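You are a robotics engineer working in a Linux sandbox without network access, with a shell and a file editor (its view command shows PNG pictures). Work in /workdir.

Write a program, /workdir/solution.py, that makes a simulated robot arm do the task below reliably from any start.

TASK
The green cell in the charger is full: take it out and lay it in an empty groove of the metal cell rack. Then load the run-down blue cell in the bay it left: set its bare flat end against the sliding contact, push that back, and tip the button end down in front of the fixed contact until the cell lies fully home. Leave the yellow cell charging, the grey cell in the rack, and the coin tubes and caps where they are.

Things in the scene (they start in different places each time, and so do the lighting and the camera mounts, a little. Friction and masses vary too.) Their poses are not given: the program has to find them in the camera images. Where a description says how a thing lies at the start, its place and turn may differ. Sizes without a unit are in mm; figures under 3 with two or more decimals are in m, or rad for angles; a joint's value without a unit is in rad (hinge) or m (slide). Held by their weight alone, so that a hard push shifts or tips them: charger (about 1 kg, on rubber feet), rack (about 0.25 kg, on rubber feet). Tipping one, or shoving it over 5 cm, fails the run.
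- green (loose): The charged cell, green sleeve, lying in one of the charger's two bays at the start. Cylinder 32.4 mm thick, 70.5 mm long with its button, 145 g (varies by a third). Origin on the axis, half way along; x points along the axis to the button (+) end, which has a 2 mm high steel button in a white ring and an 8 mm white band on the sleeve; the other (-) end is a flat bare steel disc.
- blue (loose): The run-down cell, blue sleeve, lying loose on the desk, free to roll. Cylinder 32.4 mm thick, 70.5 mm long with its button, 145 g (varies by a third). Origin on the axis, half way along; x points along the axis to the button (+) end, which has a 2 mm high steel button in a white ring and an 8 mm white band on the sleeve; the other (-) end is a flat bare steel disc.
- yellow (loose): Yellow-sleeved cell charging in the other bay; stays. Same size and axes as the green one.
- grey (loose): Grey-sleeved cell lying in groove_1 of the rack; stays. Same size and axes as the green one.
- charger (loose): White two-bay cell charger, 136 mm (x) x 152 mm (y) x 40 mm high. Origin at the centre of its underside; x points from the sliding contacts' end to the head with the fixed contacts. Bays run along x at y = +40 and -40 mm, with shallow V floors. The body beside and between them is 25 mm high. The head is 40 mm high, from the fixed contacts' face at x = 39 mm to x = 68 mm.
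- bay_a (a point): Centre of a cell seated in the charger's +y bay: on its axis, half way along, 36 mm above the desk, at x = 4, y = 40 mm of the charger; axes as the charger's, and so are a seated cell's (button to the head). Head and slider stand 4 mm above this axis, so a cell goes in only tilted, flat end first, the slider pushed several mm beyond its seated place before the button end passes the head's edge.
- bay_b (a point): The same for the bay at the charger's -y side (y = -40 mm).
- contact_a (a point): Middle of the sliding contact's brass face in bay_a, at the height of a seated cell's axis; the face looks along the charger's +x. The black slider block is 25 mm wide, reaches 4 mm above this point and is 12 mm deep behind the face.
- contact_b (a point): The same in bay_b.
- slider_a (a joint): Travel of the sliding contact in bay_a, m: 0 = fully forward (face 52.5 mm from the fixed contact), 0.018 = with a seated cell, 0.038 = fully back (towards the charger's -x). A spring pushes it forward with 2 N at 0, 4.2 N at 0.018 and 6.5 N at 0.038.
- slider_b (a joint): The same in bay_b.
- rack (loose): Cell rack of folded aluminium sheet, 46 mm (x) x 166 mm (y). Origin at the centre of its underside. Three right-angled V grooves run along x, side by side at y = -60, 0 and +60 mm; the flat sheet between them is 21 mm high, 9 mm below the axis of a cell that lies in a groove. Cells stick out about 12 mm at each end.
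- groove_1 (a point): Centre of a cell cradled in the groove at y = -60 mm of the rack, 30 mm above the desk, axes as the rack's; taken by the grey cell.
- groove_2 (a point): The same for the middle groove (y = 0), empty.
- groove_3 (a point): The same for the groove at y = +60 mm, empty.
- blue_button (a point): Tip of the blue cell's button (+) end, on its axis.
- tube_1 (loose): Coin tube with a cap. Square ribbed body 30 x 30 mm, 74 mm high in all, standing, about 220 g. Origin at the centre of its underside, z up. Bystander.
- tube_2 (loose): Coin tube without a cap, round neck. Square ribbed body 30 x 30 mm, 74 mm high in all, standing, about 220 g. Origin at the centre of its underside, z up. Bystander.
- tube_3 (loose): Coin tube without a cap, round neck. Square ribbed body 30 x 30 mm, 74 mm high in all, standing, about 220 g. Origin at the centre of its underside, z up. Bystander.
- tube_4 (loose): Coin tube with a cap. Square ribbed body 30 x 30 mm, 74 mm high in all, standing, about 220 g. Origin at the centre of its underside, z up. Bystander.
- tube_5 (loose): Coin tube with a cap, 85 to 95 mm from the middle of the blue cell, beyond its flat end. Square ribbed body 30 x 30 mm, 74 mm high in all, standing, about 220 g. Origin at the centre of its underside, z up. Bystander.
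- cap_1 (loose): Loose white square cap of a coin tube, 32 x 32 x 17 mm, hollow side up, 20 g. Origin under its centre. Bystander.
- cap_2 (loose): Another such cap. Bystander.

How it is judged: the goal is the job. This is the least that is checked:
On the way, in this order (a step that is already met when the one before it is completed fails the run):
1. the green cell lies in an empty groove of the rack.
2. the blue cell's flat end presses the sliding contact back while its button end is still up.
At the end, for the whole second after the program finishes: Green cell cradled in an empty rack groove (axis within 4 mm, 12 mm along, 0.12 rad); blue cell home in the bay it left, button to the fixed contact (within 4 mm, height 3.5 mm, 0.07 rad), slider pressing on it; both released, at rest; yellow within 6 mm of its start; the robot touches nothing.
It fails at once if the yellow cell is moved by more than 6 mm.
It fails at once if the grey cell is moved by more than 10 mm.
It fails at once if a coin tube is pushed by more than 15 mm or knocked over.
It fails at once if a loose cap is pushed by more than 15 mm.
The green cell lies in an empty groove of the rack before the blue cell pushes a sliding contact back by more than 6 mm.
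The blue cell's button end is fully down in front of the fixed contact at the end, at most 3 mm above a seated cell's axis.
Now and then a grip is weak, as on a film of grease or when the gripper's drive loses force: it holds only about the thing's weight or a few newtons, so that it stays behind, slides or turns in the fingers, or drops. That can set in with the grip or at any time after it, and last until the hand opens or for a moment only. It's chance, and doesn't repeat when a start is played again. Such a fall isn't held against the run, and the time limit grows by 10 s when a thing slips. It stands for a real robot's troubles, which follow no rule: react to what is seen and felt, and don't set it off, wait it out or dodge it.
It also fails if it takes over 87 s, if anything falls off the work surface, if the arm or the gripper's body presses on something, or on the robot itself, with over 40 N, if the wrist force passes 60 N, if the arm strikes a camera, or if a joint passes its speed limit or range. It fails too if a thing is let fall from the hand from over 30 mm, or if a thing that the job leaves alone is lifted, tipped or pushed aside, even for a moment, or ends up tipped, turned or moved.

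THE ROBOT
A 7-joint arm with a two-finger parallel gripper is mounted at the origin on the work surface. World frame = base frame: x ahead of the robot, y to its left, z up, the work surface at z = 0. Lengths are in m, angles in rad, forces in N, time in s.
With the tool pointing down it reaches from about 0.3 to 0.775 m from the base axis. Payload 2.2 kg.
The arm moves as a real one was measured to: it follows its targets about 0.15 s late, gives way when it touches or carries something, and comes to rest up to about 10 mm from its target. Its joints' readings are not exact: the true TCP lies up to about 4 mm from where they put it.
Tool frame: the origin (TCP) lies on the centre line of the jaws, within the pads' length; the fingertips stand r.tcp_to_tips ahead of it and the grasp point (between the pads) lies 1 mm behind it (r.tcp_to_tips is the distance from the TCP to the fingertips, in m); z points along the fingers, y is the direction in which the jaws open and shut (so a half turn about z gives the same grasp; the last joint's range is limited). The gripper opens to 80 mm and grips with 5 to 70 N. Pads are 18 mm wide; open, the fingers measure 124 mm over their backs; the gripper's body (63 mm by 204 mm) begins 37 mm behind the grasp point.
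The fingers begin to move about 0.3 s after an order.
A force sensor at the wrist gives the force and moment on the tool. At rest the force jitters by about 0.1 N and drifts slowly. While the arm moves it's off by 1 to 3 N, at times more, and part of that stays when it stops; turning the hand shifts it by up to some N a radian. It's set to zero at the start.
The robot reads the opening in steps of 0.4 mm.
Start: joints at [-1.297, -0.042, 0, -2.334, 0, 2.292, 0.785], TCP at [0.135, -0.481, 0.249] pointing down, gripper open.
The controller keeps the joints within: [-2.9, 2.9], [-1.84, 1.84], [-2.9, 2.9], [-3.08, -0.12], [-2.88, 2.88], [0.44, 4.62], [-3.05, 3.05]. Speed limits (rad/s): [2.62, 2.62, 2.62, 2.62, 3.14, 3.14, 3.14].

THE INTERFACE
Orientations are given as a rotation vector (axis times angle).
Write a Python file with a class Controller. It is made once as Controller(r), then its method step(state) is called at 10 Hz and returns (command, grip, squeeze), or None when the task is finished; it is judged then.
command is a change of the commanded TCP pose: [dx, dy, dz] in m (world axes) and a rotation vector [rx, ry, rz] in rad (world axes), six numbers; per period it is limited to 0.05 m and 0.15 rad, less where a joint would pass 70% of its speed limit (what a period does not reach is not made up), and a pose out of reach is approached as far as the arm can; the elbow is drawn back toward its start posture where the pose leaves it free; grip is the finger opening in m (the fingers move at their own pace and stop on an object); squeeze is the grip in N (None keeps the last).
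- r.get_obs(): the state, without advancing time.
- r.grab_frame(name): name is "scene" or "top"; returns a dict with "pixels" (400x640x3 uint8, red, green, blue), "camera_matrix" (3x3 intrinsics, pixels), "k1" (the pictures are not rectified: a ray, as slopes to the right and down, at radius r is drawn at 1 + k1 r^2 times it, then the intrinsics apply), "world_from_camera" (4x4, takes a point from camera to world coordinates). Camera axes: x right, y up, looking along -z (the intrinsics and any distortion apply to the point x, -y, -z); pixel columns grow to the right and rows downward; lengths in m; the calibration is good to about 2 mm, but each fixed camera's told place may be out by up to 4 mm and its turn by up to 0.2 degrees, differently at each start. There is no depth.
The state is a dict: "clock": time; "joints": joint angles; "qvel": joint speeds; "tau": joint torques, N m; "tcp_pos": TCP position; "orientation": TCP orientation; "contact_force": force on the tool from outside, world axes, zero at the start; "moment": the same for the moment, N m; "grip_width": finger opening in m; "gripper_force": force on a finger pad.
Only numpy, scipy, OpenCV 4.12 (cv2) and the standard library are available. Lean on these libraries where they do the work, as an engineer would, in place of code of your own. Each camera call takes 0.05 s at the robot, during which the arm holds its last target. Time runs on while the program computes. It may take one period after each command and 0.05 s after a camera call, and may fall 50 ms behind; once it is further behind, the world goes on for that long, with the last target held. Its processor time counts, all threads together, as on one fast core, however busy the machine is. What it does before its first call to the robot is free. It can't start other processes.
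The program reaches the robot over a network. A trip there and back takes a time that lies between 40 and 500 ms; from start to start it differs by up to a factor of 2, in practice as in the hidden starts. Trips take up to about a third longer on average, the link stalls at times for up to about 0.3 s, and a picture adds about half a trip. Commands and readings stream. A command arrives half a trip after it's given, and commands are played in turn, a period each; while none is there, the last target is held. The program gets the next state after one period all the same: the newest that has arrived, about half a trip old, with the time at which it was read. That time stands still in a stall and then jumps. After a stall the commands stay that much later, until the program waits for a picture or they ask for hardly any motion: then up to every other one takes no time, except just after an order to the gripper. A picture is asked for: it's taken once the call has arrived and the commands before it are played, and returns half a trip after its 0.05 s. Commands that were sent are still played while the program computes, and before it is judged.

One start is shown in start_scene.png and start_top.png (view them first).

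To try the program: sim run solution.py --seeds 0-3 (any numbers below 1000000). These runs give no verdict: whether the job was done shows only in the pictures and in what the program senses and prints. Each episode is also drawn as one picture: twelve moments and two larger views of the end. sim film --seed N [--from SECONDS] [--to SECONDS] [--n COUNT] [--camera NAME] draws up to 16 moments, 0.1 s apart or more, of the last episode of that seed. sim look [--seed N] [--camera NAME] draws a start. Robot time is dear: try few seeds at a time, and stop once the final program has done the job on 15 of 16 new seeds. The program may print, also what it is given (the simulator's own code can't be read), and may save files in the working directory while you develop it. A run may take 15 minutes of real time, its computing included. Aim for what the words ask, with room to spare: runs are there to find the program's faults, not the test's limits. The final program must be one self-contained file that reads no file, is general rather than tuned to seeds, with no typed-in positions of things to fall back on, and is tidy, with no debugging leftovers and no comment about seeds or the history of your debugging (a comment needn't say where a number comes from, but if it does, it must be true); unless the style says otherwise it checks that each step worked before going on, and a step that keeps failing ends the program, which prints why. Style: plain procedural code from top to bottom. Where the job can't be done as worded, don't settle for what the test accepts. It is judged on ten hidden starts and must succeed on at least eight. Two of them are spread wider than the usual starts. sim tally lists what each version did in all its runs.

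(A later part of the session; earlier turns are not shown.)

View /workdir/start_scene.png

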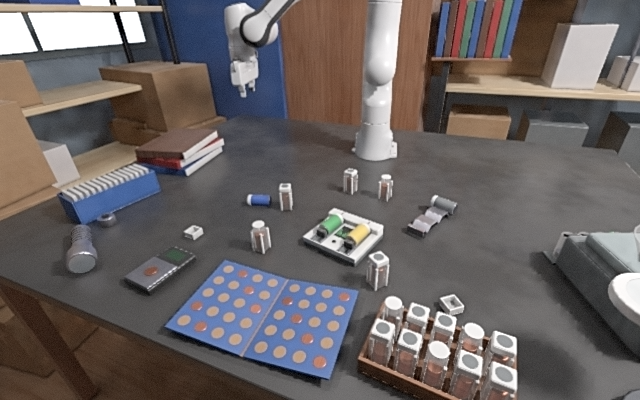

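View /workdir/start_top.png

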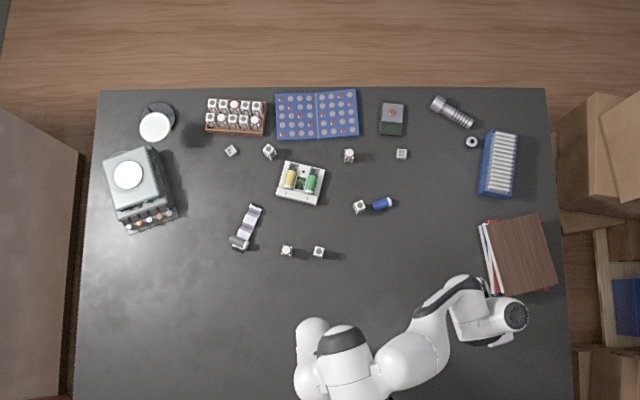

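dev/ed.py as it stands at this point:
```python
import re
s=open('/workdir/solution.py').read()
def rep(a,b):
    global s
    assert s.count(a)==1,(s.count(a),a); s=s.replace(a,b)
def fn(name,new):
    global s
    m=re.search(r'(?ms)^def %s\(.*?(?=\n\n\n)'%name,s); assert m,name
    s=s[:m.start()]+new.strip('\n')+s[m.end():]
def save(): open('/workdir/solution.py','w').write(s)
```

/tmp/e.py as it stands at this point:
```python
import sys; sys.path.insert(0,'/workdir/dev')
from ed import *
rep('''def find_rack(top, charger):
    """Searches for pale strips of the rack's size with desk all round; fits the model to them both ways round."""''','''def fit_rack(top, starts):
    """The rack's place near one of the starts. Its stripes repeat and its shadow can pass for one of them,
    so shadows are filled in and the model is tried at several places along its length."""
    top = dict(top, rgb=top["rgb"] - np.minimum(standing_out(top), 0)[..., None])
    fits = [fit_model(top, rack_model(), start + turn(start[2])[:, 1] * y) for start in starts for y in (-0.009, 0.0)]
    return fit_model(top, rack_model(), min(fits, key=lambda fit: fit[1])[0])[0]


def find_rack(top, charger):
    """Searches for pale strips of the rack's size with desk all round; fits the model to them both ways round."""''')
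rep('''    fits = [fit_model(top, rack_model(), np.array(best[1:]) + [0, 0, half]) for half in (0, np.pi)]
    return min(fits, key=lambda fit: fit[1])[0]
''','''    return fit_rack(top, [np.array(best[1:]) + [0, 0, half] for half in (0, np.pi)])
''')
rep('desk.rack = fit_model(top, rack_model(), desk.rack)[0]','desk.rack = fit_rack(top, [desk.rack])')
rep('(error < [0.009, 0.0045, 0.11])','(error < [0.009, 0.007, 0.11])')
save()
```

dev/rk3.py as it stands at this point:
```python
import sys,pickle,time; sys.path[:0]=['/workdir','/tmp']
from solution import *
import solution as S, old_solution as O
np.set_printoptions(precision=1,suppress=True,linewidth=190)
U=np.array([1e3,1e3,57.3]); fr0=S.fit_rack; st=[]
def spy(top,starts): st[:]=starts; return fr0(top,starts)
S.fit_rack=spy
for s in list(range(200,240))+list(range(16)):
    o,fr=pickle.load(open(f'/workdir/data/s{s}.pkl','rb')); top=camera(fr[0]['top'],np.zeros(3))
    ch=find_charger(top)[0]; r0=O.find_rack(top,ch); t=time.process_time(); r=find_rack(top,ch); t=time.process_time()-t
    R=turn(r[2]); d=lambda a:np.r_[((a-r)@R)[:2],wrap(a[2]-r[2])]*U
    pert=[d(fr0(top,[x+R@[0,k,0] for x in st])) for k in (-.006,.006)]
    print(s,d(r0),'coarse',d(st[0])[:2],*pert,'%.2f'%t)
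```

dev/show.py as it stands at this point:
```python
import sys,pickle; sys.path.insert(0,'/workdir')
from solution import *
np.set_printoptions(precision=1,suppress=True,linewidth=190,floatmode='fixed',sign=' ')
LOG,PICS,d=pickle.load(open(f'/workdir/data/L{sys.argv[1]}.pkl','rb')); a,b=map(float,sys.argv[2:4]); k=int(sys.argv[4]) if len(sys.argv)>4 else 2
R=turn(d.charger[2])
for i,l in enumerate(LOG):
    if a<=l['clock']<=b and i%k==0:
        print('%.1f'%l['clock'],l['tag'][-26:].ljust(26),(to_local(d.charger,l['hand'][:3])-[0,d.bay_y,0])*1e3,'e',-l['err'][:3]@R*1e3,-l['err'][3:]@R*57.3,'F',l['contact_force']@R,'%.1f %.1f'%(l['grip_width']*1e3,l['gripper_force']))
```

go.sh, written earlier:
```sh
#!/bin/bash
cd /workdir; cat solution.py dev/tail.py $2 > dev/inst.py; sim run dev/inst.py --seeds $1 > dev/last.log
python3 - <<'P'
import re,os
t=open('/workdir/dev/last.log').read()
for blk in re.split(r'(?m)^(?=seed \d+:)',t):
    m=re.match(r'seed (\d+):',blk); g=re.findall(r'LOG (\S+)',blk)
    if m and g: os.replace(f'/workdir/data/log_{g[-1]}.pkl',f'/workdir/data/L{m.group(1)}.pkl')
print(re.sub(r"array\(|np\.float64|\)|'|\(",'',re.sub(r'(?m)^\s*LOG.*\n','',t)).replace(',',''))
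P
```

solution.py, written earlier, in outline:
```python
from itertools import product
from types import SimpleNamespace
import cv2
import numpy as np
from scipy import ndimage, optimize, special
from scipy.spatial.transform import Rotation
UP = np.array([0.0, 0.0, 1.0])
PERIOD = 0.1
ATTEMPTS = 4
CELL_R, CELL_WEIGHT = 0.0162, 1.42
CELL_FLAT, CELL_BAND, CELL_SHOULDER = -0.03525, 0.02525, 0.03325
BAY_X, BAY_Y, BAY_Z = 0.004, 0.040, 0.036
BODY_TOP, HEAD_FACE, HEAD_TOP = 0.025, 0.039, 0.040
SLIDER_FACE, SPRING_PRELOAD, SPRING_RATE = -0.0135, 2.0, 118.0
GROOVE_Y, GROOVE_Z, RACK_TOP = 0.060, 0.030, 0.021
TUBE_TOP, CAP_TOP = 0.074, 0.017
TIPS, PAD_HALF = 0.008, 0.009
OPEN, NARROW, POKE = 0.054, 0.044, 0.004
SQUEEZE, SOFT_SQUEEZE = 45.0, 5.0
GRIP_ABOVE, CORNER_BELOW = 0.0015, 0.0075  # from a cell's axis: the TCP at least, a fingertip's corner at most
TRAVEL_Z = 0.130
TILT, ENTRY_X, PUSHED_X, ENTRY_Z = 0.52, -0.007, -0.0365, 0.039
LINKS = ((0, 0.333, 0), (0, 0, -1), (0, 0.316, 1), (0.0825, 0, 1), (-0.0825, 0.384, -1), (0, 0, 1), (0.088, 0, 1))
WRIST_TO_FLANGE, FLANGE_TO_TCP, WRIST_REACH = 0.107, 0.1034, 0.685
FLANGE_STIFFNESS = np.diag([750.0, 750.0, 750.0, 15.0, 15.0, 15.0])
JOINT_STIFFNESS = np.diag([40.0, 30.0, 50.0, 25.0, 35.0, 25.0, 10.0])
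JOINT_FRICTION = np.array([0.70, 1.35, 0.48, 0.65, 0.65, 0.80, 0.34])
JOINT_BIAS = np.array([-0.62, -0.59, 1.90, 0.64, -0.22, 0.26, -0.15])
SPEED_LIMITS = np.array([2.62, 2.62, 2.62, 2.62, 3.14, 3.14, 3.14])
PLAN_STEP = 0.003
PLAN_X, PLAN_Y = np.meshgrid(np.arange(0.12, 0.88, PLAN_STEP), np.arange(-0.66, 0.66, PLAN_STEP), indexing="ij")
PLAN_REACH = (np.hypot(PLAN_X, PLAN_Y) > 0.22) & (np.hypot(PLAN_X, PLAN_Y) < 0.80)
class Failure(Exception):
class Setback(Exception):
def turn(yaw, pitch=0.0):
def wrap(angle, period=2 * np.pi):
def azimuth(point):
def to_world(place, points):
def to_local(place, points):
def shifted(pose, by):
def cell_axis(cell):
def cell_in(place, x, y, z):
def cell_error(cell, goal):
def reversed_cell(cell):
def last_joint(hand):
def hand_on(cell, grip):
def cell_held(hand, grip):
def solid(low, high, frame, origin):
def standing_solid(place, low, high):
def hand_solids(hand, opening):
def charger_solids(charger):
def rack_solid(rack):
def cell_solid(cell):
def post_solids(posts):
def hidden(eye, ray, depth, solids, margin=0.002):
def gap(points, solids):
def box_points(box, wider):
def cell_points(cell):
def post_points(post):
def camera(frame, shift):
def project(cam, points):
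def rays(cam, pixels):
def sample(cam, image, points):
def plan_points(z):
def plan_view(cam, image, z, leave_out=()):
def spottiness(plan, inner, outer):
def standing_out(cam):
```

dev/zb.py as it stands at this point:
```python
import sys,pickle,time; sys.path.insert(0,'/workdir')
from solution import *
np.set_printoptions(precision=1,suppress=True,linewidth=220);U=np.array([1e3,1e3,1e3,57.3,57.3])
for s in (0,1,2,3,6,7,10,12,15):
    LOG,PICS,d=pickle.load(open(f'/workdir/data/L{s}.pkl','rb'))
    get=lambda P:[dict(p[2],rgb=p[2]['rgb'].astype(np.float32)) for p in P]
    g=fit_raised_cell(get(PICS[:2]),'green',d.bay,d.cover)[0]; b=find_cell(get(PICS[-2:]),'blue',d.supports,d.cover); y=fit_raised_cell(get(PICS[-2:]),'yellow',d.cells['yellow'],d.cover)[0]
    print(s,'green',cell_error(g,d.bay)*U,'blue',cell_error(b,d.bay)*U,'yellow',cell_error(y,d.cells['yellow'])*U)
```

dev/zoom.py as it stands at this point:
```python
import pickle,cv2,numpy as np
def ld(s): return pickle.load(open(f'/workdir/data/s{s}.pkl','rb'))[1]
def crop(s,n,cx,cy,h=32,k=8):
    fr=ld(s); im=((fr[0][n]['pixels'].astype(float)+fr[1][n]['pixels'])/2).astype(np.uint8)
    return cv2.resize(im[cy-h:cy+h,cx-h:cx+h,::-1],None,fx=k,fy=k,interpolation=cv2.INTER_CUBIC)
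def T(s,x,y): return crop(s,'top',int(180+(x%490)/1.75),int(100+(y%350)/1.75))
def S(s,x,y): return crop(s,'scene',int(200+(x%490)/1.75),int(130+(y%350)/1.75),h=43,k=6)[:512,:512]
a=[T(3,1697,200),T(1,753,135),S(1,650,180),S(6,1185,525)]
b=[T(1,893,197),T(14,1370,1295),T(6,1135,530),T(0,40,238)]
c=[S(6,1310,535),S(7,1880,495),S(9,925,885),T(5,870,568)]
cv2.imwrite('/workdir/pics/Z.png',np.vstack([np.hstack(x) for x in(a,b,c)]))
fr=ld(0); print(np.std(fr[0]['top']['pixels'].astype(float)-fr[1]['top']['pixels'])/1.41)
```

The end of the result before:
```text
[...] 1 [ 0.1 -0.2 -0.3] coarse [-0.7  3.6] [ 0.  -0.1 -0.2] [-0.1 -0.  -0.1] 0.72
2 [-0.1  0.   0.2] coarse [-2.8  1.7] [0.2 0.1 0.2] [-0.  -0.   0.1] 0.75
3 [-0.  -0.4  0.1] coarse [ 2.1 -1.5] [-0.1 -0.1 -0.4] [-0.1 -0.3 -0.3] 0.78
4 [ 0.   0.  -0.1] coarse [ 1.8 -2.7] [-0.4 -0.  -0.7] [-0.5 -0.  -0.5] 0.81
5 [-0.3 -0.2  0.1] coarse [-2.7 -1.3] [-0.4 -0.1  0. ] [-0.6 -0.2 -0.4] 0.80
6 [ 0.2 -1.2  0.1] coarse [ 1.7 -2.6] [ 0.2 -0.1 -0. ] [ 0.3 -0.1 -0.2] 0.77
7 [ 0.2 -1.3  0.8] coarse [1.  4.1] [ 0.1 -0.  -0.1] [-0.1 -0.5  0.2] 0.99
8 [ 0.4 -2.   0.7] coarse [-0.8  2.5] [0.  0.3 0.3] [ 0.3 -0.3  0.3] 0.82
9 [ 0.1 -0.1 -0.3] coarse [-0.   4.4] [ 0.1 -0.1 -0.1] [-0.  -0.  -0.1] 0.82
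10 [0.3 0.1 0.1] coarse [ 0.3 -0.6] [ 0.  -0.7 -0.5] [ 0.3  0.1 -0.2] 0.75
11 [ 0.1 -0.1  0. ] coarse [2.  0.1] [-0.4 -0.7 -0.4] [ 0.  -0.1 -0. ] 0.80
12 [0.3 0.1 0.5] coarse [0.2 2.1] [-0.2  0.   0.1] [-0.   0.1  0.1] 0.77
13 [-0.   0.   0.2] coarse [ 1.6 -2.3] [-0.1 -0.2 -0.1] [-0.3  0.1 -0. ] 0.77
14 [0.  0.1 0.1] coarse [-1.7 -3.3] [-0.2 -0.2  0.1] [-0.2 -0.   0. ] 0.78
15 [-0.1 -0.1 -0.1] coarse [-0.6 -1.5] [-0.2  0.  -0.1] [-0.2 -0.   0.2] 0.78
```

```bash
cd /workdir && cat > dev/rk4.py <<'E'
import sys,pickle,time; sys.path[:0]=['/workdir','/tmp']
from solution import *
np.set_printoptions(precision=2,suppress=True,linewidth=190)
M=rack_model(); rows=[]
ns=lambda c:dict(c,rgb=c['rgb']-np.minimum(standing_out(c),0)[...,None])
for s in list(range(200,240))+list(range(16)):
    o,fr=pickle.load(open(f'/workdir/data/s{s}.pkl','rb'))
    R=SimpleNamespace(get_obs=lambda:o,grab_frame=lambda n:fr[0][n]); g=survey(new_arm(R))
    try:
        while 1: next(g)
    except StopIteration as e: d=e.value
    top,scene=[camera(fr[0][n],d.camera_shift[n]) for n in('top','scene')]
    W=[d.rack,d.rack+[0,0,np.pi]]
    t=[fit_model(ns(top),M,w)[1] for w in W]; c=[fit_model(scene,M,w)[1] for w in W]; c2=[fit_model(ns(scene),M,w)[1] for w in W]
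    pts=[[(x,y,.042) for y in np.linspace(-.069,-.051,5)] for x in(-.033,-.03,.03,.033)]
    ov=[sample(top,paleness(top,40),to_world(w,pts)).mean() for w in W]
    rows.append([s,t[1]-t[0],c[1]-c[0],c2[1]-c2[0],ov[0]-ov[1]])
rows=np.array(rows)
for k in (1,2,3,4): print(rows[np.argsort(rows[:,k])[:4]])
E
python3 dev/rk4.py
```

```text
[[223.     0.04   0.16   0.25   0.6 ]
 [229.     0.04   0.21   0.22   0.79]
 [217.     0.06   0.12   0.09   0.85]
 [211.     0.06   0.18   0.18   0.87]]
[[ 13.     0.11  -0.1   -0.1    0.7 ]
 [228.     0.18  -0.05   0.03   0.81]
 [222.     0.13   0.     0.01   0.94]
 [  7.     0.1    0.02   0.01   0.69]]
[[ 13.     0.11  -0.1   -0.1    0.7 ]
 [222.     0.13   0.     0.01   0.94]
 [  8.     0.14   0.02   0.01   0.76]
 [  7.     0.1    0.02   0.01   0.69]]
[[  5.     0.13   0.15   0.16   0.11]
 [225.     0.07   0.24   0.18   0.48]
 [ 10.     0.12   0.14   0.16   0.5 ]
 [  2.     0.26   0.12   0.12   0.56]]
```

```bash
cd /workdir && cat > /tmp/e.py <<'E'
import sys; sys.path.insert(0,'/workdir/dev')
from ed import *
fn('fit_rack','''def fit_rack(top, starts):
    """The rack's place near one of the starts. Its stripes repeat and its shadow can pass for one of them, so
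    shadows are filled in, two places along its length are tried, and the grey cell's overhang counts too."""
    pale = paleness(top, 40)
    top = dict(top, rgb=top["rgb"] - np.minimum(standing_out(top), 0)[..., None])
    overhang = [[(x, y - GROOVE_Y, GROOVE_Z + 0.012) for y in np.linspace(-0.009, 0.009, 5)]
                for x in (-0.033, -0.030, 0.030, 0.033)]
    fits = [fit_model(top, rack_model(), start + turn(start[2])[:, 1] * y) for start in starts for y in (-0.009, 0.0)]
    best, _ = min(fits, key=lambda fit: fit[1] - 0.25 * sample(top, pale, to_world(fit[0], overhang)).mean())
    return fit_model(top, rack_model(), best)[0]
''')
save()
E
python3 /tmp/e.py; grep -n -A16 'def fit_rack' solution.py; python3 dev/rk3.py | python3 -c "
import sys,re
for l in sys.stdin:
    v=[float(x) for x in re.findall(r'-?\d+\.\d*',l)]
    if max(map(abs,v[:3]+v[5:11]))>1.3: print(l,end='')
"; awk 'length>120' solution.py; md5sum solution.py; dev/go.sh 110,211,223 | grep -v 'inhand\|look_for'
```

```text
400:def fit_rack(top, starts):
401-    """The rack's place near one of the starts. Its stripes repeat and its shadow can pass for one of them, so
402-    shadows are filled in, two places along its length are tried, and the grey cell's overhang counts too."""
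403-    pale = paleness(top, 40)
404-    top = dict(top, rgb=top["rgb"] - np.minimum(standing_out(top), 0)[..., None])
405-    overhang = [[(x, y - GROOVE_Y, GROOVE_Z + 0.012) for y in np.linspace(-0.009, 0.009, 5)]
406-                for x in (-0.033, -0.030, 0.030, 0.033)]
407-    fits = [fit_model(top, rack_model(), start + turn(start[2])[:, 1] * y) for start in starts for y in (-0.009, 0.0)]
408-    best, _ = min(fits, key=lambda fit: fit[1] - 0.25 * sample(top, pale, to_world(fit[0], overhang)).mean())
409-    return fit_model(top, rack_model(), best)[0]
410-
411-
412-def find_rack(top, charger):
413-    """Searches for pale strips of the rack's size with desk all round; fits the model to them both ways round."""
414-    plan = plan_view(top, paleness(top, 30), RACK_TOP, charger_solids(charger))[::2, ::2].copy()
415-    grid = np.arange(-20, 21) * 2 * PLAN_STEP
416-    points = np.dstack([*np.meshgrid(grid, grid, indexing="ij"), np.zeros((41, 41))])
205 [ 0.1 -1.5  0.3] coarse [-0.7 -1.9] [ 0.2 -1.6 -0.2] [-0.1 -1.4  0.1] 0.69
206 [-0.3  7.1 -0.2] coarse [ 1.4 11.8] [-0.1  0.3  0.2] [ 0.4  0.6 -0.1] 0.76
8 [ 0.3 -2.3  0.7] coarse [-0.9  2.3] [ 0.1 -0.1 -0.1] [ 0.2 -0.   0. ] 0.76
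402e40610aec51d7c45577e903379faf  solution.py
seed 110: ran 48.58 s 1.27 s of it while the program computed
  peaks forces smoothed over 0.04 s; joint_speed as a share of its limit: {wrist_N: 12.28 joint_speed: 0.36}
  printed:
      0.0 survey lag 0.51 chg [589.2  20.2 179.8] rack [ 530.3 -300.8   73.1] blue [494.8 395.2  16.2 158.6  -0. ] tubes 8 13
      0.0 choose_grip [0.  1.5 0.  1. ] 0.054
     12.7 feel_bay offset [-1.9  4.9  1.8]
     23.3 cradled True [-1.1 -0.   0.   0.2  0. ] 0.99
    The green cell lies in the rack.
     23.3 seating_error [ 91.5 334.8  19.2  21.1   0. ]
     23.3 choose_grip [ 0.   1.9 10.   1. ] 0.054
     40.4   ws along 0.8 e [ 0.5 -1.3  0.2]
     46.4 charger moved [ 0.  -0.3  0.5] blue [-1.   0.3 -0.4  0.5 -1.2]
     46.4 seating_error [1.  0.3 0.1 0.5 1.2]
    The blue cell is home.
seed 211: ran 51.03 s 1.31 s of it while the program computed
  peaks forces smoothed over 0.04 s; joint_speed as a share of its limit: {wrist_N: 14.92 joint_speed: 0.47}
  printed:
      0.0 survey lag 0.51 chg [ 555.3   70.3 -173.7] rack [407.  358.9 176.4] blue [ 594.  -388.4   16.2  192.5   -0. ] tubes 7 13
      0.0 choose_grip [0.  1.5 0.  1. ] 0.054
     13.6 feel_bay offset [-4.   1.   1.6]
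     24.3 cradled True [-0.1  4.2  0.   2.2  0. ] 0.97
    The green cell lies in the rack.
     24.3 seating_error [  8.3 420.2  18.8   6.    0. ]
     24.3 choose_grip [ 0.   1.9 10.   1. ] 0.054
     42.8   ws along 0.1 e [-0.1  1.2 -1. ]
     48.9 charger moved [-0.8 -0.3 -0.7] blue [-1.3 -0.1 -0.3  0.4 -0.4]
     48.9 seating_error [1.3 0.1 0.2 0.4 0.4]
    The blue cell is home.
seed 223: ran 53.59 s 1.66 s of it while the program computed
  peaks forces smoothed over 0.04 s; joint_speed as a share of its limit: {wrist_N: 12.93 joint_speed: 0.38}
  printed:
      0.0 survey lag 0.53 chg [646.7  47.5 170.8] rack [457.1 298.9 339.3] blue [ 459.9 -263.6   16.2  122.6   -0. ] tubes 7 13
      0.0 choose_grip [ 0.   3.1 20.   1. ] 0.054
     15.8 feel_bay offset [2.7 5.3 2.3]
     26.8 cradled True [-2.1 -0.3  0.  -2.3  0. ] 0.98
    The green cell lies in the rack.
     26.8 seating_error [130.8 377.   20.2  48.3   0. ]
     26.8 choose_grip [ 0.   3.6 25.   1. ] 0.054
     45.0   ws along -0.6 e [ 0.4 -1.4  1. ]
     51.3 charger moved [-0.1  0.2  0.1] blue [-1.4 -0.6  1.6  1.  -2.9]
     51.3 seating_error [1.4 0.6 1.1 1.  2.9]
    The blue cell is home.
seed 110 drawn picture: /workdir/pics/film_100_110.png
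seed 211 drawn picture: /workdir/pics/film_100_211.png
seed 223 drawn picture: /workdir/pics/film_100_223.png
3 run
```

```bash
cd /workdir && python3 dev/show.py 223 45.6 49.4 2; cat > dev/endz.py <<'E'
import sys,pickle; sys.path.insert(0,'/workdir')
from solution import *
np.set_printoptions(precision=1,suppress=True,linewidth=220);U=np.array([1e3,1e3,1e3,57.3,57.3])
ims=[]
for s in sys.argv[1].split(','):
    LOG,PICS,d=pickle.load(open(f'/workdir/data/L{s}.pkl','rb'))
    get=lambda P:[dict(p[2],rgb=p[2]['rgb'].astype(np.float32)) for p in P]
    A,B=get(PICS[:2]),get(PICS[-2:])
    g=fit_raised_cell(A,'green',d.bay,d.cover)[0]; y=fit_raised_cell(B,'yellow',d.cells['yellow'],d.cover)[0]
    print(s,'green0',cell_error(g,d.bay)*U,'blue',cell_error(d.cells['blue'],d.bay)*U,'yellow',cell_error(y,d.cells['yellow'])*U)
    row=[]
    for cam,p in ((A[1],d.bay),(B[1],d.bay),(B[1],d.cells['green'])):
        c=project(cam,p[:3]).astype(int); im=cv2.getRectSubPix(cam['rgb'].astype(np.uint8),(80,56),tuple(map(float,c)))
        row.append(cv2.resize(im,None,fx=3.3,fy=3.3,interpolation=cv2.INTER_CUBIC))
    im=np.hstack(row); cv2.putText(im,s,(2,14),0,.5,(255,255,0)); ims.append(im)
if len(ims)%2: ims.append(ims[0]*0)
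cv2.imwrite('/workdir/pics/Z.png',np.vstack([np.hstack(ims[i:i+2]) for i in range(0,len(ims),2)])[...,::-1])
E
python3 dev/endz.py 223,211,110,101
```

View /workdir/pics/Z.png

```text
45.7 rt/work_spring/work_spring [-2.3  0.2 48.4] e [-8.1 -1.8  6.6] [ -0.9 -13.9  -0.1] F [ 5.8  0.2  3.7] 31.8 45.0
45.9 rt/work_spring/work_spring [-1.2  0.2 45.0] e [-7.1 -2.1  5.6] [ -0.7 -14.2  -0.1] F [ 5.6 -0.5  4.2] 31.8 45.0
46.1 rt/work_spring/work_spring [-0.6  0.2 42.1] e [-5.5 -1.9  5.7] [ -0.6 -13.2  -0.1] F [ 5.4 -0.6  3.9] 31.8 45.0
46.3 e/insert/come_to_rest/wait [-0.5  0.2 41.6] e [-3.4 -1.4  3.5] [-0.6 -8.7 -0.1] F [ 4.7 -1.6 -0.3] 31.8 45.0
46.5 e/insert/come_to_rest/wait [-0.5  0.2 41.6] e [ 2.5 -0.8  1.6] [-0.5 -3.8 -0.2] F [ 4.7 -0.2 -2.9] 31.8 45.0
46.7 e/insert/come_to_rest/wait [-0.5  0.2 41.6] e [ 2.9 -0.5  1.7] [-0.4 -1.2 -0.2] F [ 4.0 -0.3 -1.6] 31.8 45.0
46.9 rt/work_spring/work_spring [-0.0  0.2 41.4] e [ 2.5 -0.5  1.7] [-0.4 -0.9 -0.1] F [ 4.2 -0.2 -1.9] 31.8 45.0
47.1 rt/work_spring/work_spring [  1.8   0.2  40.7] e [ 0.7 -0.5  2.4] [-0.4 -0.9 -0.1] F [ 4.3  0.1 -1.8] 31.8 45.0
47.3 carry_blue/insert/touch    [  2.3   0.2  39.4] e [ 0.2 -0.5  3.7] [-0.4 -0.9 -0.1] F [ 3.9 -0.2 -2.1] 31.8 45.0
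47.5 carry_blue/insert/touch    [  2.3   0.2  37.2] e [ 0.3 -0.5  5.9] [-0.4 -0.8 -0.1] F [ 2.3 -0.3 -2.0] 31.8 45.0
47.7 carry_blue/insert/touch    [  2.3   0.2  34.9] e [ 0.4 -0.5  8.2] [-0.5 -0.7 -0.1] F [ 2.6  0.3 -0.6] 31.8 45.0
47.9 carry_blue/insert/touch    [  2.3   0.2  33.6] e [ 0.4 -0.7  7.2] [-0.6 -0.4  0.0] F [ 3.0 -0.1  0.4] 31.8 45.0
48.1 blue/insert/open_hand/wait [  2.3   0.2  40.0] e [ 0.2 -0.6 -0.0] [-0.6 -0.4  0.1] F [ 6.1  1.5  4.3] 31.8 45.0
48.3 blue/insert/open_hand/wait [  2.3   0.2  40.0] e [ 0.2 -0.6 -0.1] [-0.6 -0.4  0.1] F [ 6.7  1.8  5.8] 31.8 45.0
48.5 blue/insert/open_hand/wait [  2.3   0.2  40.0] e [ 0.1 -0.6  0.1] [-0.6 -0.3  0.1] F [ 4.3  0.7  0.2] 31.8 45.0
48.7 blue/insert/open_hand/wait [  2.3   0.2  40.0] e [ 0.3 -0.6  0.0] [-0.5 -0.4  0.1] F [ 0.1  0.5 -0.1] 34.4 0.0
48.9 tand_back/travel/rise/move [  2.3   0.2  50.8] e [  0.6  -0.3 -11.2] [-0.5 -0.5  0.0] F [ 0.4 -0.1 -0.2] 43.8 0.0
49.1 tand_back/travel/rise/move [  2.3   0.2  76.0] e [  0.6  -0.3 -36.4] [-0.5 -0.5  0.0] F [ 0.1 -0.3 -0.1] 43.8 0.0
49.3 tand_back/travel/rise/move [   2.3    0.2  108.4] e [ -0.2  -0.8 -66.6] [-0.6 -0.4  0.0] F [ 0.0 -0.2 -1.2] 43.8 0.0
223 green0 [-0.4  1.9  0.2  0.7 -2.1] blue [-1.4 -0.6  1.6  1.  -2.9] yellow [-0.2  0.6  0.5  1.  -0.7]
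211 green0 [-0.6 -0.2 -1.   1.1 -0.3] blue [-1.3 -0.1 -0.3  0.4 -0.4] yellow [ 0.2 -0.3 -0.6 -0.8 -0.6]
110 green0 [-0.3  1.6 -1.6  1.1 -1.3] blue [-1.   0.3 -0.4  0.5 -1.2] yellow [ 0.7 -0.  -0.4  0.  -0.2]
101 green0 [ 2.3  0.8 -0.7  1.5 -1.5] blue [ 0.2 -1.   0.9  0.6 -0.9] yellow [ 0.7  0.2 -0.2  1.4  0.4]
```

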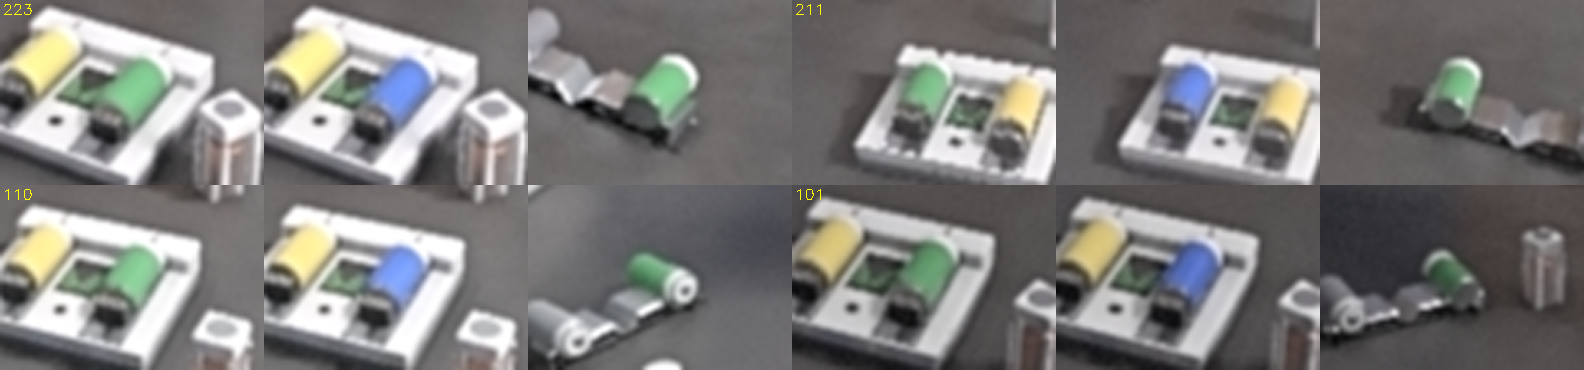

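```bash
cd /workdir && md5sum solution.py && sim run solution.py --seeds 111-114
```

```text
402e40610aec51d7c45577e903379faf  solution.py
seed 111: ran (52.83 s, 1.11 s of it while the program computed)
  peaks (forces smoothed over 0.04 s; joint_speed as a share of its limit): {'wrist_N': 13.78, 'joint_speed': 0.48}
  printed:
    The green cell lies in the rack.
    The blue cell is home.
seed 112: ran (50.23 s, 1.01 s of it while the program computed)
  peaks (forces smoothed over 0.04 s; joint_speed as a share of its limit): {'wrist_N': 15.36, 'joint_speed': 0.31}
  printed:
    The green cell lies in the rack.
    The blue cell is home.
seed 113: ran (55.52 s, 0.96 s of it while the program computed)
  peaks (forces smoothed over 0.04 s; joint_speed as a share of its limit): {'wrist_N': 13.75, 'joint_speed': 0.57}
  printed:
    The green cell lies in the rack.
    The blue cell is home.
seed 114: ran (48.88 s, 0.98 s of it while the program computed)
  peaks (forces smoothed over 0.04 s; joint_speed as a share of its limit): {'wrist_N': 15.18, 'joint_speed': 0.47}
  printed:
    The green cell lies in the rack.
    The blue cell is home.
seed 111 drawn, picture: /workdir/pics/film_104_111.png
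seed 112 drawn, picture: /workdir/pics/film_104_112.png
seed 113 drawn, picture: /workdir/pics/film_104_113.png
seed 114 drawn, picture: /workdir/pics/film_104_114.png
4 run
```

```bash
cd /workdir && sim run solution.py --seeds 115-118; sim film --seed 111 --n 2 --camera top --from 0 --to 99
```

```text
seed 115: ran (52.33 s, 1.47 s of it while the program computed)
  peaks (forces smoothed over 0.04 s; joint_speed as a share of its limit): {'wrist_N': 13.05, 'joint_speed': 0.53}
  printed:
    The green cell lies in the rack.
    The blue cell is home.
seed 116: ran (52.98 s, 1.17 s of it while the program computed)
  peaks (forces smoothed over 0.04 s; joint_speed as a share of its limit): {'wrist_N': 14.66, 'joint_speed': 0.66}
  printed:
    The green cell lies in the rack.
    The blue cell is home.
seed 117: ran (50.55 s, 1.62 s of it while the program computed)
  peaks (forces smoothed over 0.04 s; joint_speed as a share of its limit): {'wrist_N': 13.15, 'joint_speed': 0.44}
  printed:
    The green cell lies in the rack.
    The blue cell is home.
seed 118: ran (50.33 s, 1.36 s of it while the program computed)
  peaks (forces smoothed over 0.04 s; joint_speed as a share of its limit): {'wrist_N': 13.15, 'joint_speed': 0.54}
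  printed:
    The green cell lies in the rack.
    The blue cell is home.
seed 115 drawn, picture: /workdir/pics/film_108_115.png
seed 116 drawn, picture: /workdir/pics/film_108_116.png
seed 117 drawn, picture: /workdir/pics/film_108_117.png
seed 118 drawn, picture: /workdir/pics/film_108_118.png
4 run
picture: /workdir/pics/part_4_111.png
```

```bash
cd /workdir && sim run solution.py --seeds 119-122
```

View /workdir/pics/part_4_111.png

```text
seed 119: ran (48.73 s, 1.04 s of it while the program computed)
  peaks (forces smoothed over 0.04 s; joint_speed as a share of its limit): {'wrist_N': 13.26, 'joint_speed': 0.53}
  printed:
    The green cell lies in the rack.
    The blue cell is home.
seed 120: ran (48.18 s, 1.62 s of it while the program computed)
  peaks (forces smoothed over 0.04 s; joint_speed as a share of its limit): {'wrist_N': 12.37, 'joint_speed': 0.47}
  printed:
    The green cell lies in the rack.
    The blue cell is home.
seed 121: ran (51.42 s, 0.79 s of it while the program computed)
  peaks (forces smoothed over 0.04 s; joint_speed as a share of its limit): {'wrist_N': 15.04, 'joint_speed': 0.65}
  printed:
    The green cell lies in the rack.
    The blue cell is home.
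seed 122: ran (55.5 s, 0.97 s of it while the program computed)
  peaks (forces smoothed over 0.04 s; joint_speed as a share of its limit): {'wrist_N': 13.35, 'joint_speed': 0.45}
  printed:
    The green cell lies in the rack.
    The blue cell is home.
seed 119 drawn, picture: /workdir/pics/film_112_119.png
seed 120 drawn, picture: /workdir/pics/film_112_120.png
seed 121 drawn, picture: /workdir/pics/film_112_121.png
seed 122 drawn, picture: /workdir/pics/film_112_122.png
4 run
```

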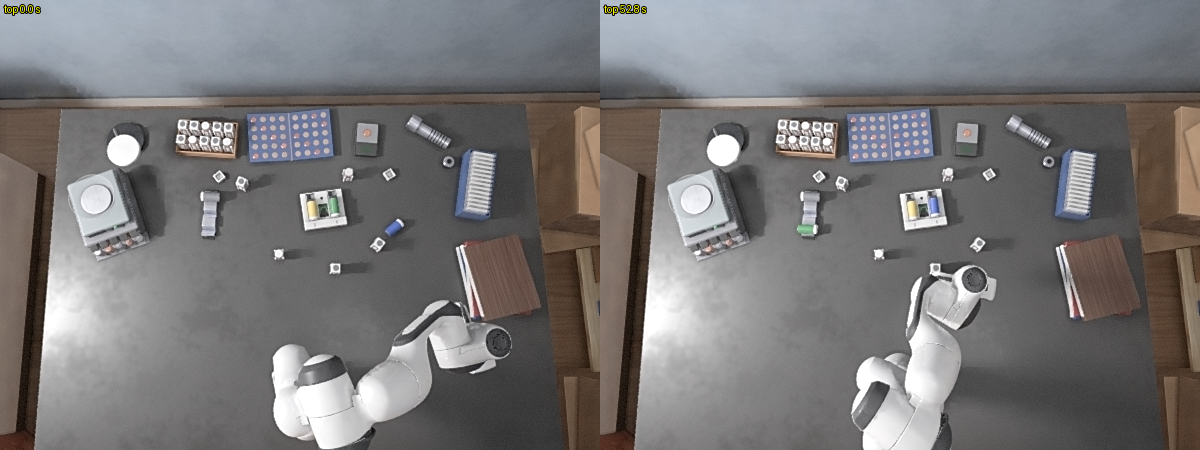

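```bash
cd /workdir && sim run solution.py --seeds 123-126; for s in $(seq 111 126); do sim film --seed $s --n 2 --camera top --from 0 --to 99; done > dev/parts.txt; python3 - <<'E'
import cv2,numpy as np,re,glob
P=re.findall(r'(/\S+png)',open('/workdir/dev/parts.txt').read()); rows=[];ends=[]
for p in P:
    im=cv2.imread(p); a,b=im[:,:600],im[:,600:1200]; s=p.split('_')[-1][:-4]
    cr=lambda x:cv2.resize(x[150:300,160:450],None,fx=1.35,fy=1.35,interpolation=cv2.INTER_CUBIC)
    e=cr(b); cv2.putText(e,s,(2,14),0,.5,(0,255,255))
    rows.append(np.hstack([e,cr(np.clip(cv2.absdiff(a,b).astype(int)*3,0,255).astype(np.uint8))]))
    f=cv2.imread(sorted(glob.glob(f'/workdir/pics/film_*_{s}.png'))[-1]); e=f[675+170:675+340,600+110:600+510].copy(); cv2.putText(e,s,(2,14),0,.5,(0,255,255)); ends.append(e)
cv2.imwrite('/workdir/pics/Z0.png',np.vstack([np.hstack(rows[i:i+2]) for i in range(0,16,2)]))
cv2.imwrite('/workdir/pics/Z1.png',cv2.resize(np.vstack([np.hstack(ends[i:i+4]) for i in range(0,16,4)]),None,fx=1.2,fy=1.2,interpolation=cv2.INTER_CUBIC))
E
```

View /workdir/pics/Z0.png

View /workdir/pics/Z1.png

```text
seed 123: ran (47.95 s, 0.92 s of it while the program computed)
  peaks (forces smoothed over 0.04 s; joint_speed as a share of its limit): {'wrist_N': 13.53, 'joint_speed': 0.3}
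  printed:
    The green cell lies in the rack.
    The blue cell is home.
seed 124: ran (50.13 s, 1.21 s of it while the program computed)
  peaks (forces smoothed over 0.04 s; joint_speed as a share of its limit): {'wrist_N': 14.06, 'joint_speed': 0.7}
  printed:
    The green cell lies in the rack.
    The blue cell is home.
seed 125: ran (62.98 s, 1.85 s of it while the program computed)
  peaks (forces smoothed over 0.04 s; joint_speed as a share of its limit): {'wrist_N': 14.77, 'joint_speed': 0.57}
  printed:
    Attempt 1: the green cell slipped out of the fingers.
    The green cell does not lie in a groove yet.
    The green cell lies in the rack.
    The blue cell is home.
seed 126: ran (49.67 s, 1.18 s of it while the program computed)
  peaks (forces smoothed over 0.04 s; joint_speed as a share of its limit): {'wrist_N': 15.12, 'joint_speed': 0.44}
  printed:
    The green cell lies in the rack.
    The blue cell is home.
seed 123 drawn, picture: /workdir/pics/film_116_123.png
seed 124 drawn, picture: /workdir/pics/film_116_124.png
seed 125 drawn, picture: /workdir/pics/film_116_125.png
seed 126 drawn, picture: /workdir/pics/film_116_126.png
4 run
```

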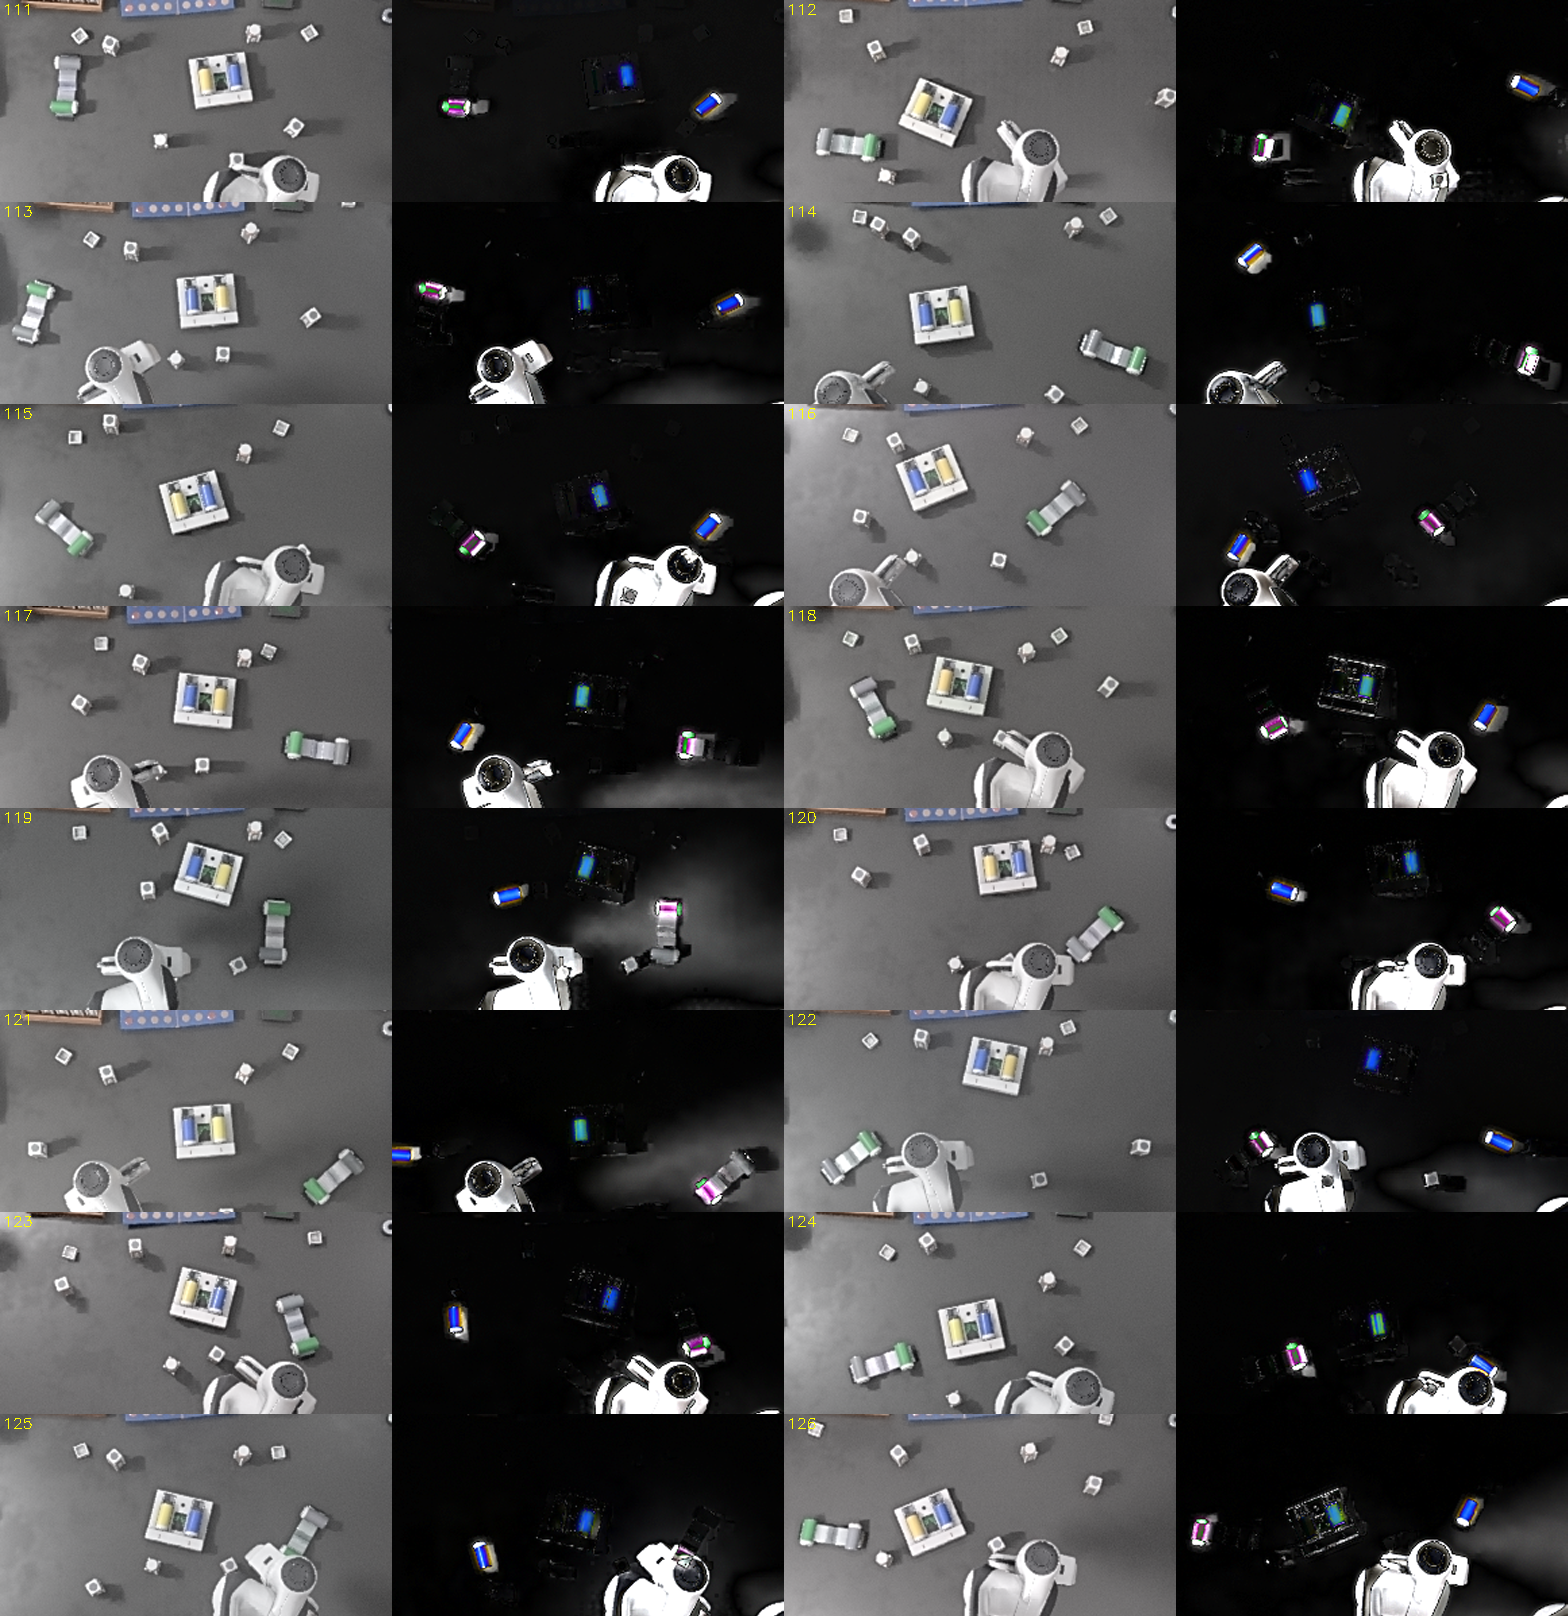

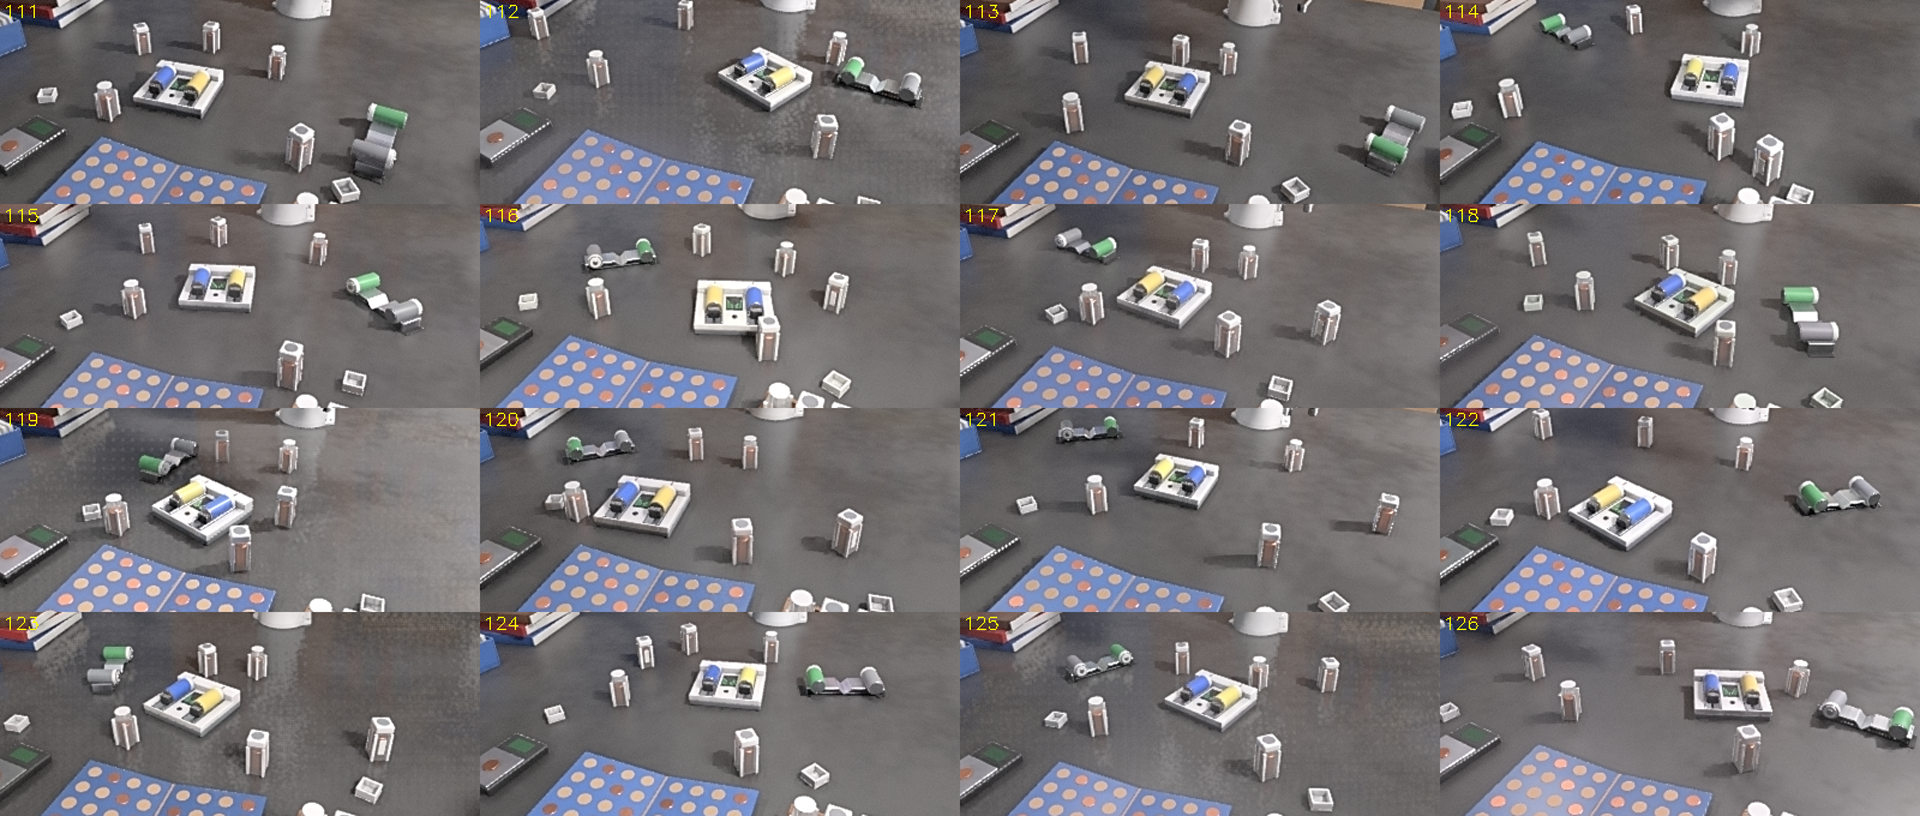

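```bash
cd /workdir && python3 - <<'E'
import cv2,numpy as np,re
for p in re.findall(r'(/\S+png)',open('/workdir/dev/parts.txt').read()):
    im=cv2.imread(p).astype(np.float32); a,b=im[:,:600],im[:,600:1200]
    y=cv2.GaussianBlur(np.minimum(a[...,1],a[...,2])-a[...,0],(0,0),2.5); y[:160]=0;y[260:]=0;y[:,:240]=0;y[:,380:]=0
    r,c=np.unravel_index(y.argmax(),y.shape); g=lambda x:np.ascontiguousarray(x[...,1])
    W=np.float32([[1,0,c-9],[0,1,r-18]]); _,W=cv2.findTransformECC(g(a)[r-18:r+19,c-9:c+10].copy(),g(b),W,cv2.MOTION_TRANSLATION,(3,100,1e-6),None,3)
    print(p[-7:-4],'yellow shift about %.1f mm'%(np.hypot(W[0,2]-c+9,W[1,2]-r+18)*3.7))
E
sim film --seed 125 --from 12 --to 20 --n 8; sim tally | tail -30; md5sum solution.py; grep -n -i 'seed\|debug\|open(' solution.py
```

```text
111 yellow shift about 0.6 mm
112 yellow shift about 0.2 mm
113 yellow shift about 0.5 mm
114 yellow shift about 0.5 mm
115 yellow shift about 0.3 mm
116 yellow shift about 0.1 mm
117 yellow shift about 0.5 mm
118 yellow shift about 1.2 mm
119 yellow shift about 0.4 mm
120 yellow shift about 0.4 mm
121 yellow shift about 0.4 mm
122 yellow shift about 0.4 mm
123 yellow shift about 0.2 mm
124 yellow shift about 0.3 mm
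125 yellow shift about 0.4 mm
126 yellow shift about 1.2 mm
picture: /workdir/pics/part_21_125.png
versions 1-7: 27 runs
version 8, dev/inst.py: 4 runs, on seeds 1,7,10,15; peak wrist force 14 N, highest fall 0 mm, largest shift of a thing to be left alone 0 mm
version 9, dev/inst.py: 3 runs, on seeds 0,3,7; peak wrist force 31 N, highest fall 45 mm, largest shift of a thing to be left alone 9 mm
version 10, dev/inst.py: 3 runs, on seeds 0,7,12; peak wrist force 13 N, highest fall 48 mm, largest shift of a thing to be left alone 9 mm
version 11, dev/inst.py: 4 runs, on seeds 0,3,12,15; peak wrist force 39 N, highest fall 80 mm, largest shift of a thing to be left alone 3 mm
version 12, dev/inst.py: 2 runs, on seeds 0,15; peak wrist force 14 N, highest fall 84 mm, largest shift of a thing to be left alone 4 mm
version 13, dev/inst.py: 4 runs, on seeds 100-103; peak wrist force 16 N, highest fall 0 mm, largest shift of a thing to be left alone 1 mm
version 14, dev/inst.py: 4 runs, on seeds 101,104-106; peak wrist force 16 N, highest fall 0 mm, largest shift of a thing to be left alone 1 mm
version 15, dev/inst2.py: 1 runs, on seeds 101; peak wrist force 16 N, highest fall 0 mm, largest shift of a thing to be left alone 3 mm
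version 16, dev/inst.py: 5 runs, on seeds 101,107-110; peak wrist force 18 N, highest fall 0 mm, largest shift of a thing to be left alone 1 mm
version 17, dev/cap2.py: 40 runs, on seeds 200-239; peak wrist force 0 N, highest fall 0 mm, largest shift of a thing to be left alone 0 mm
version 18, dev/inst.py: 3 runs, on seeds 110,211,223; peak wrist force 15 N, highest fall 0 mm, largest shift of a thing to be left alone 0 mm
version 19, solution.py as it stands: 16 runs, on seeds 111-126; peak wrist force 15 N, highest fall 0 mm, largest shift of a thing to be left alone 1 mm
402e40610aec51d7c45577e903379faf  solution.py
```

View /workdir/pics/part_21_125.png

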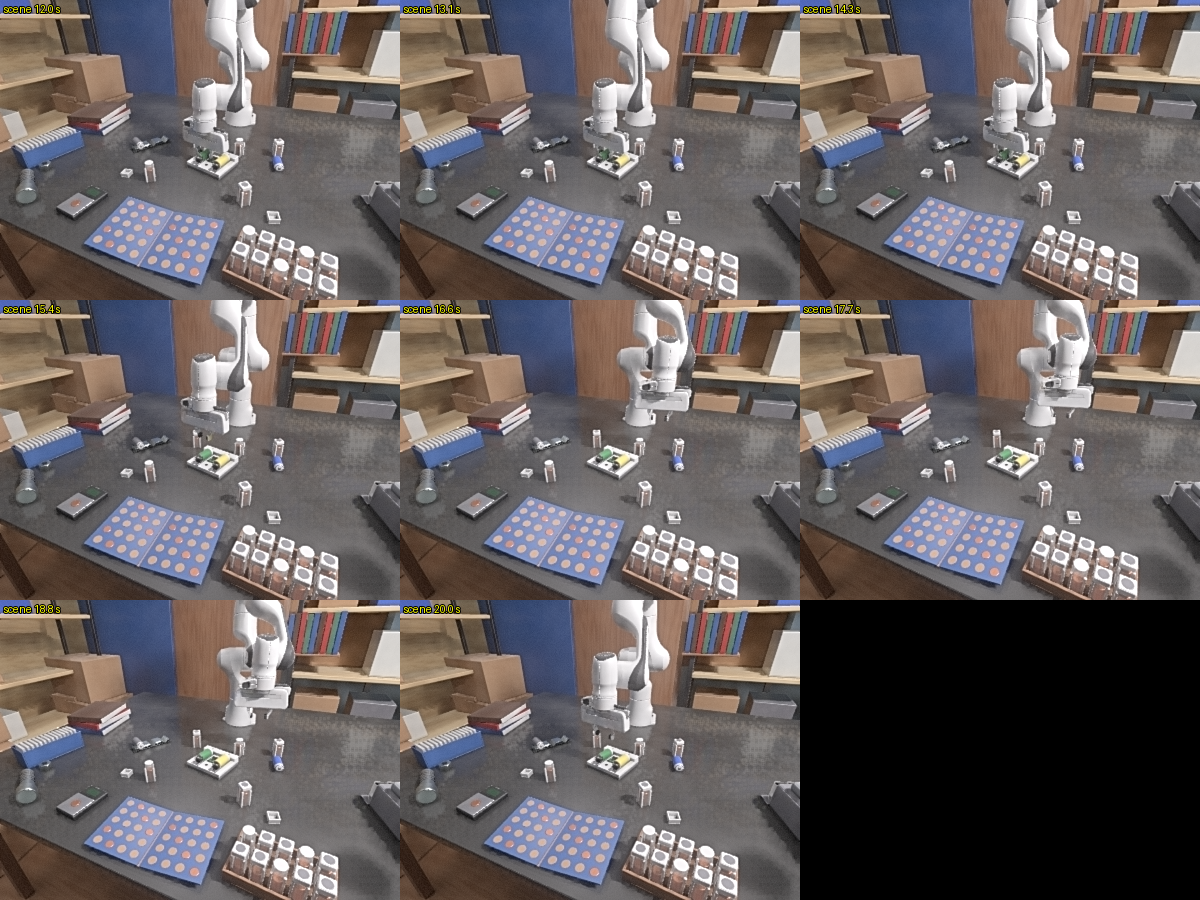

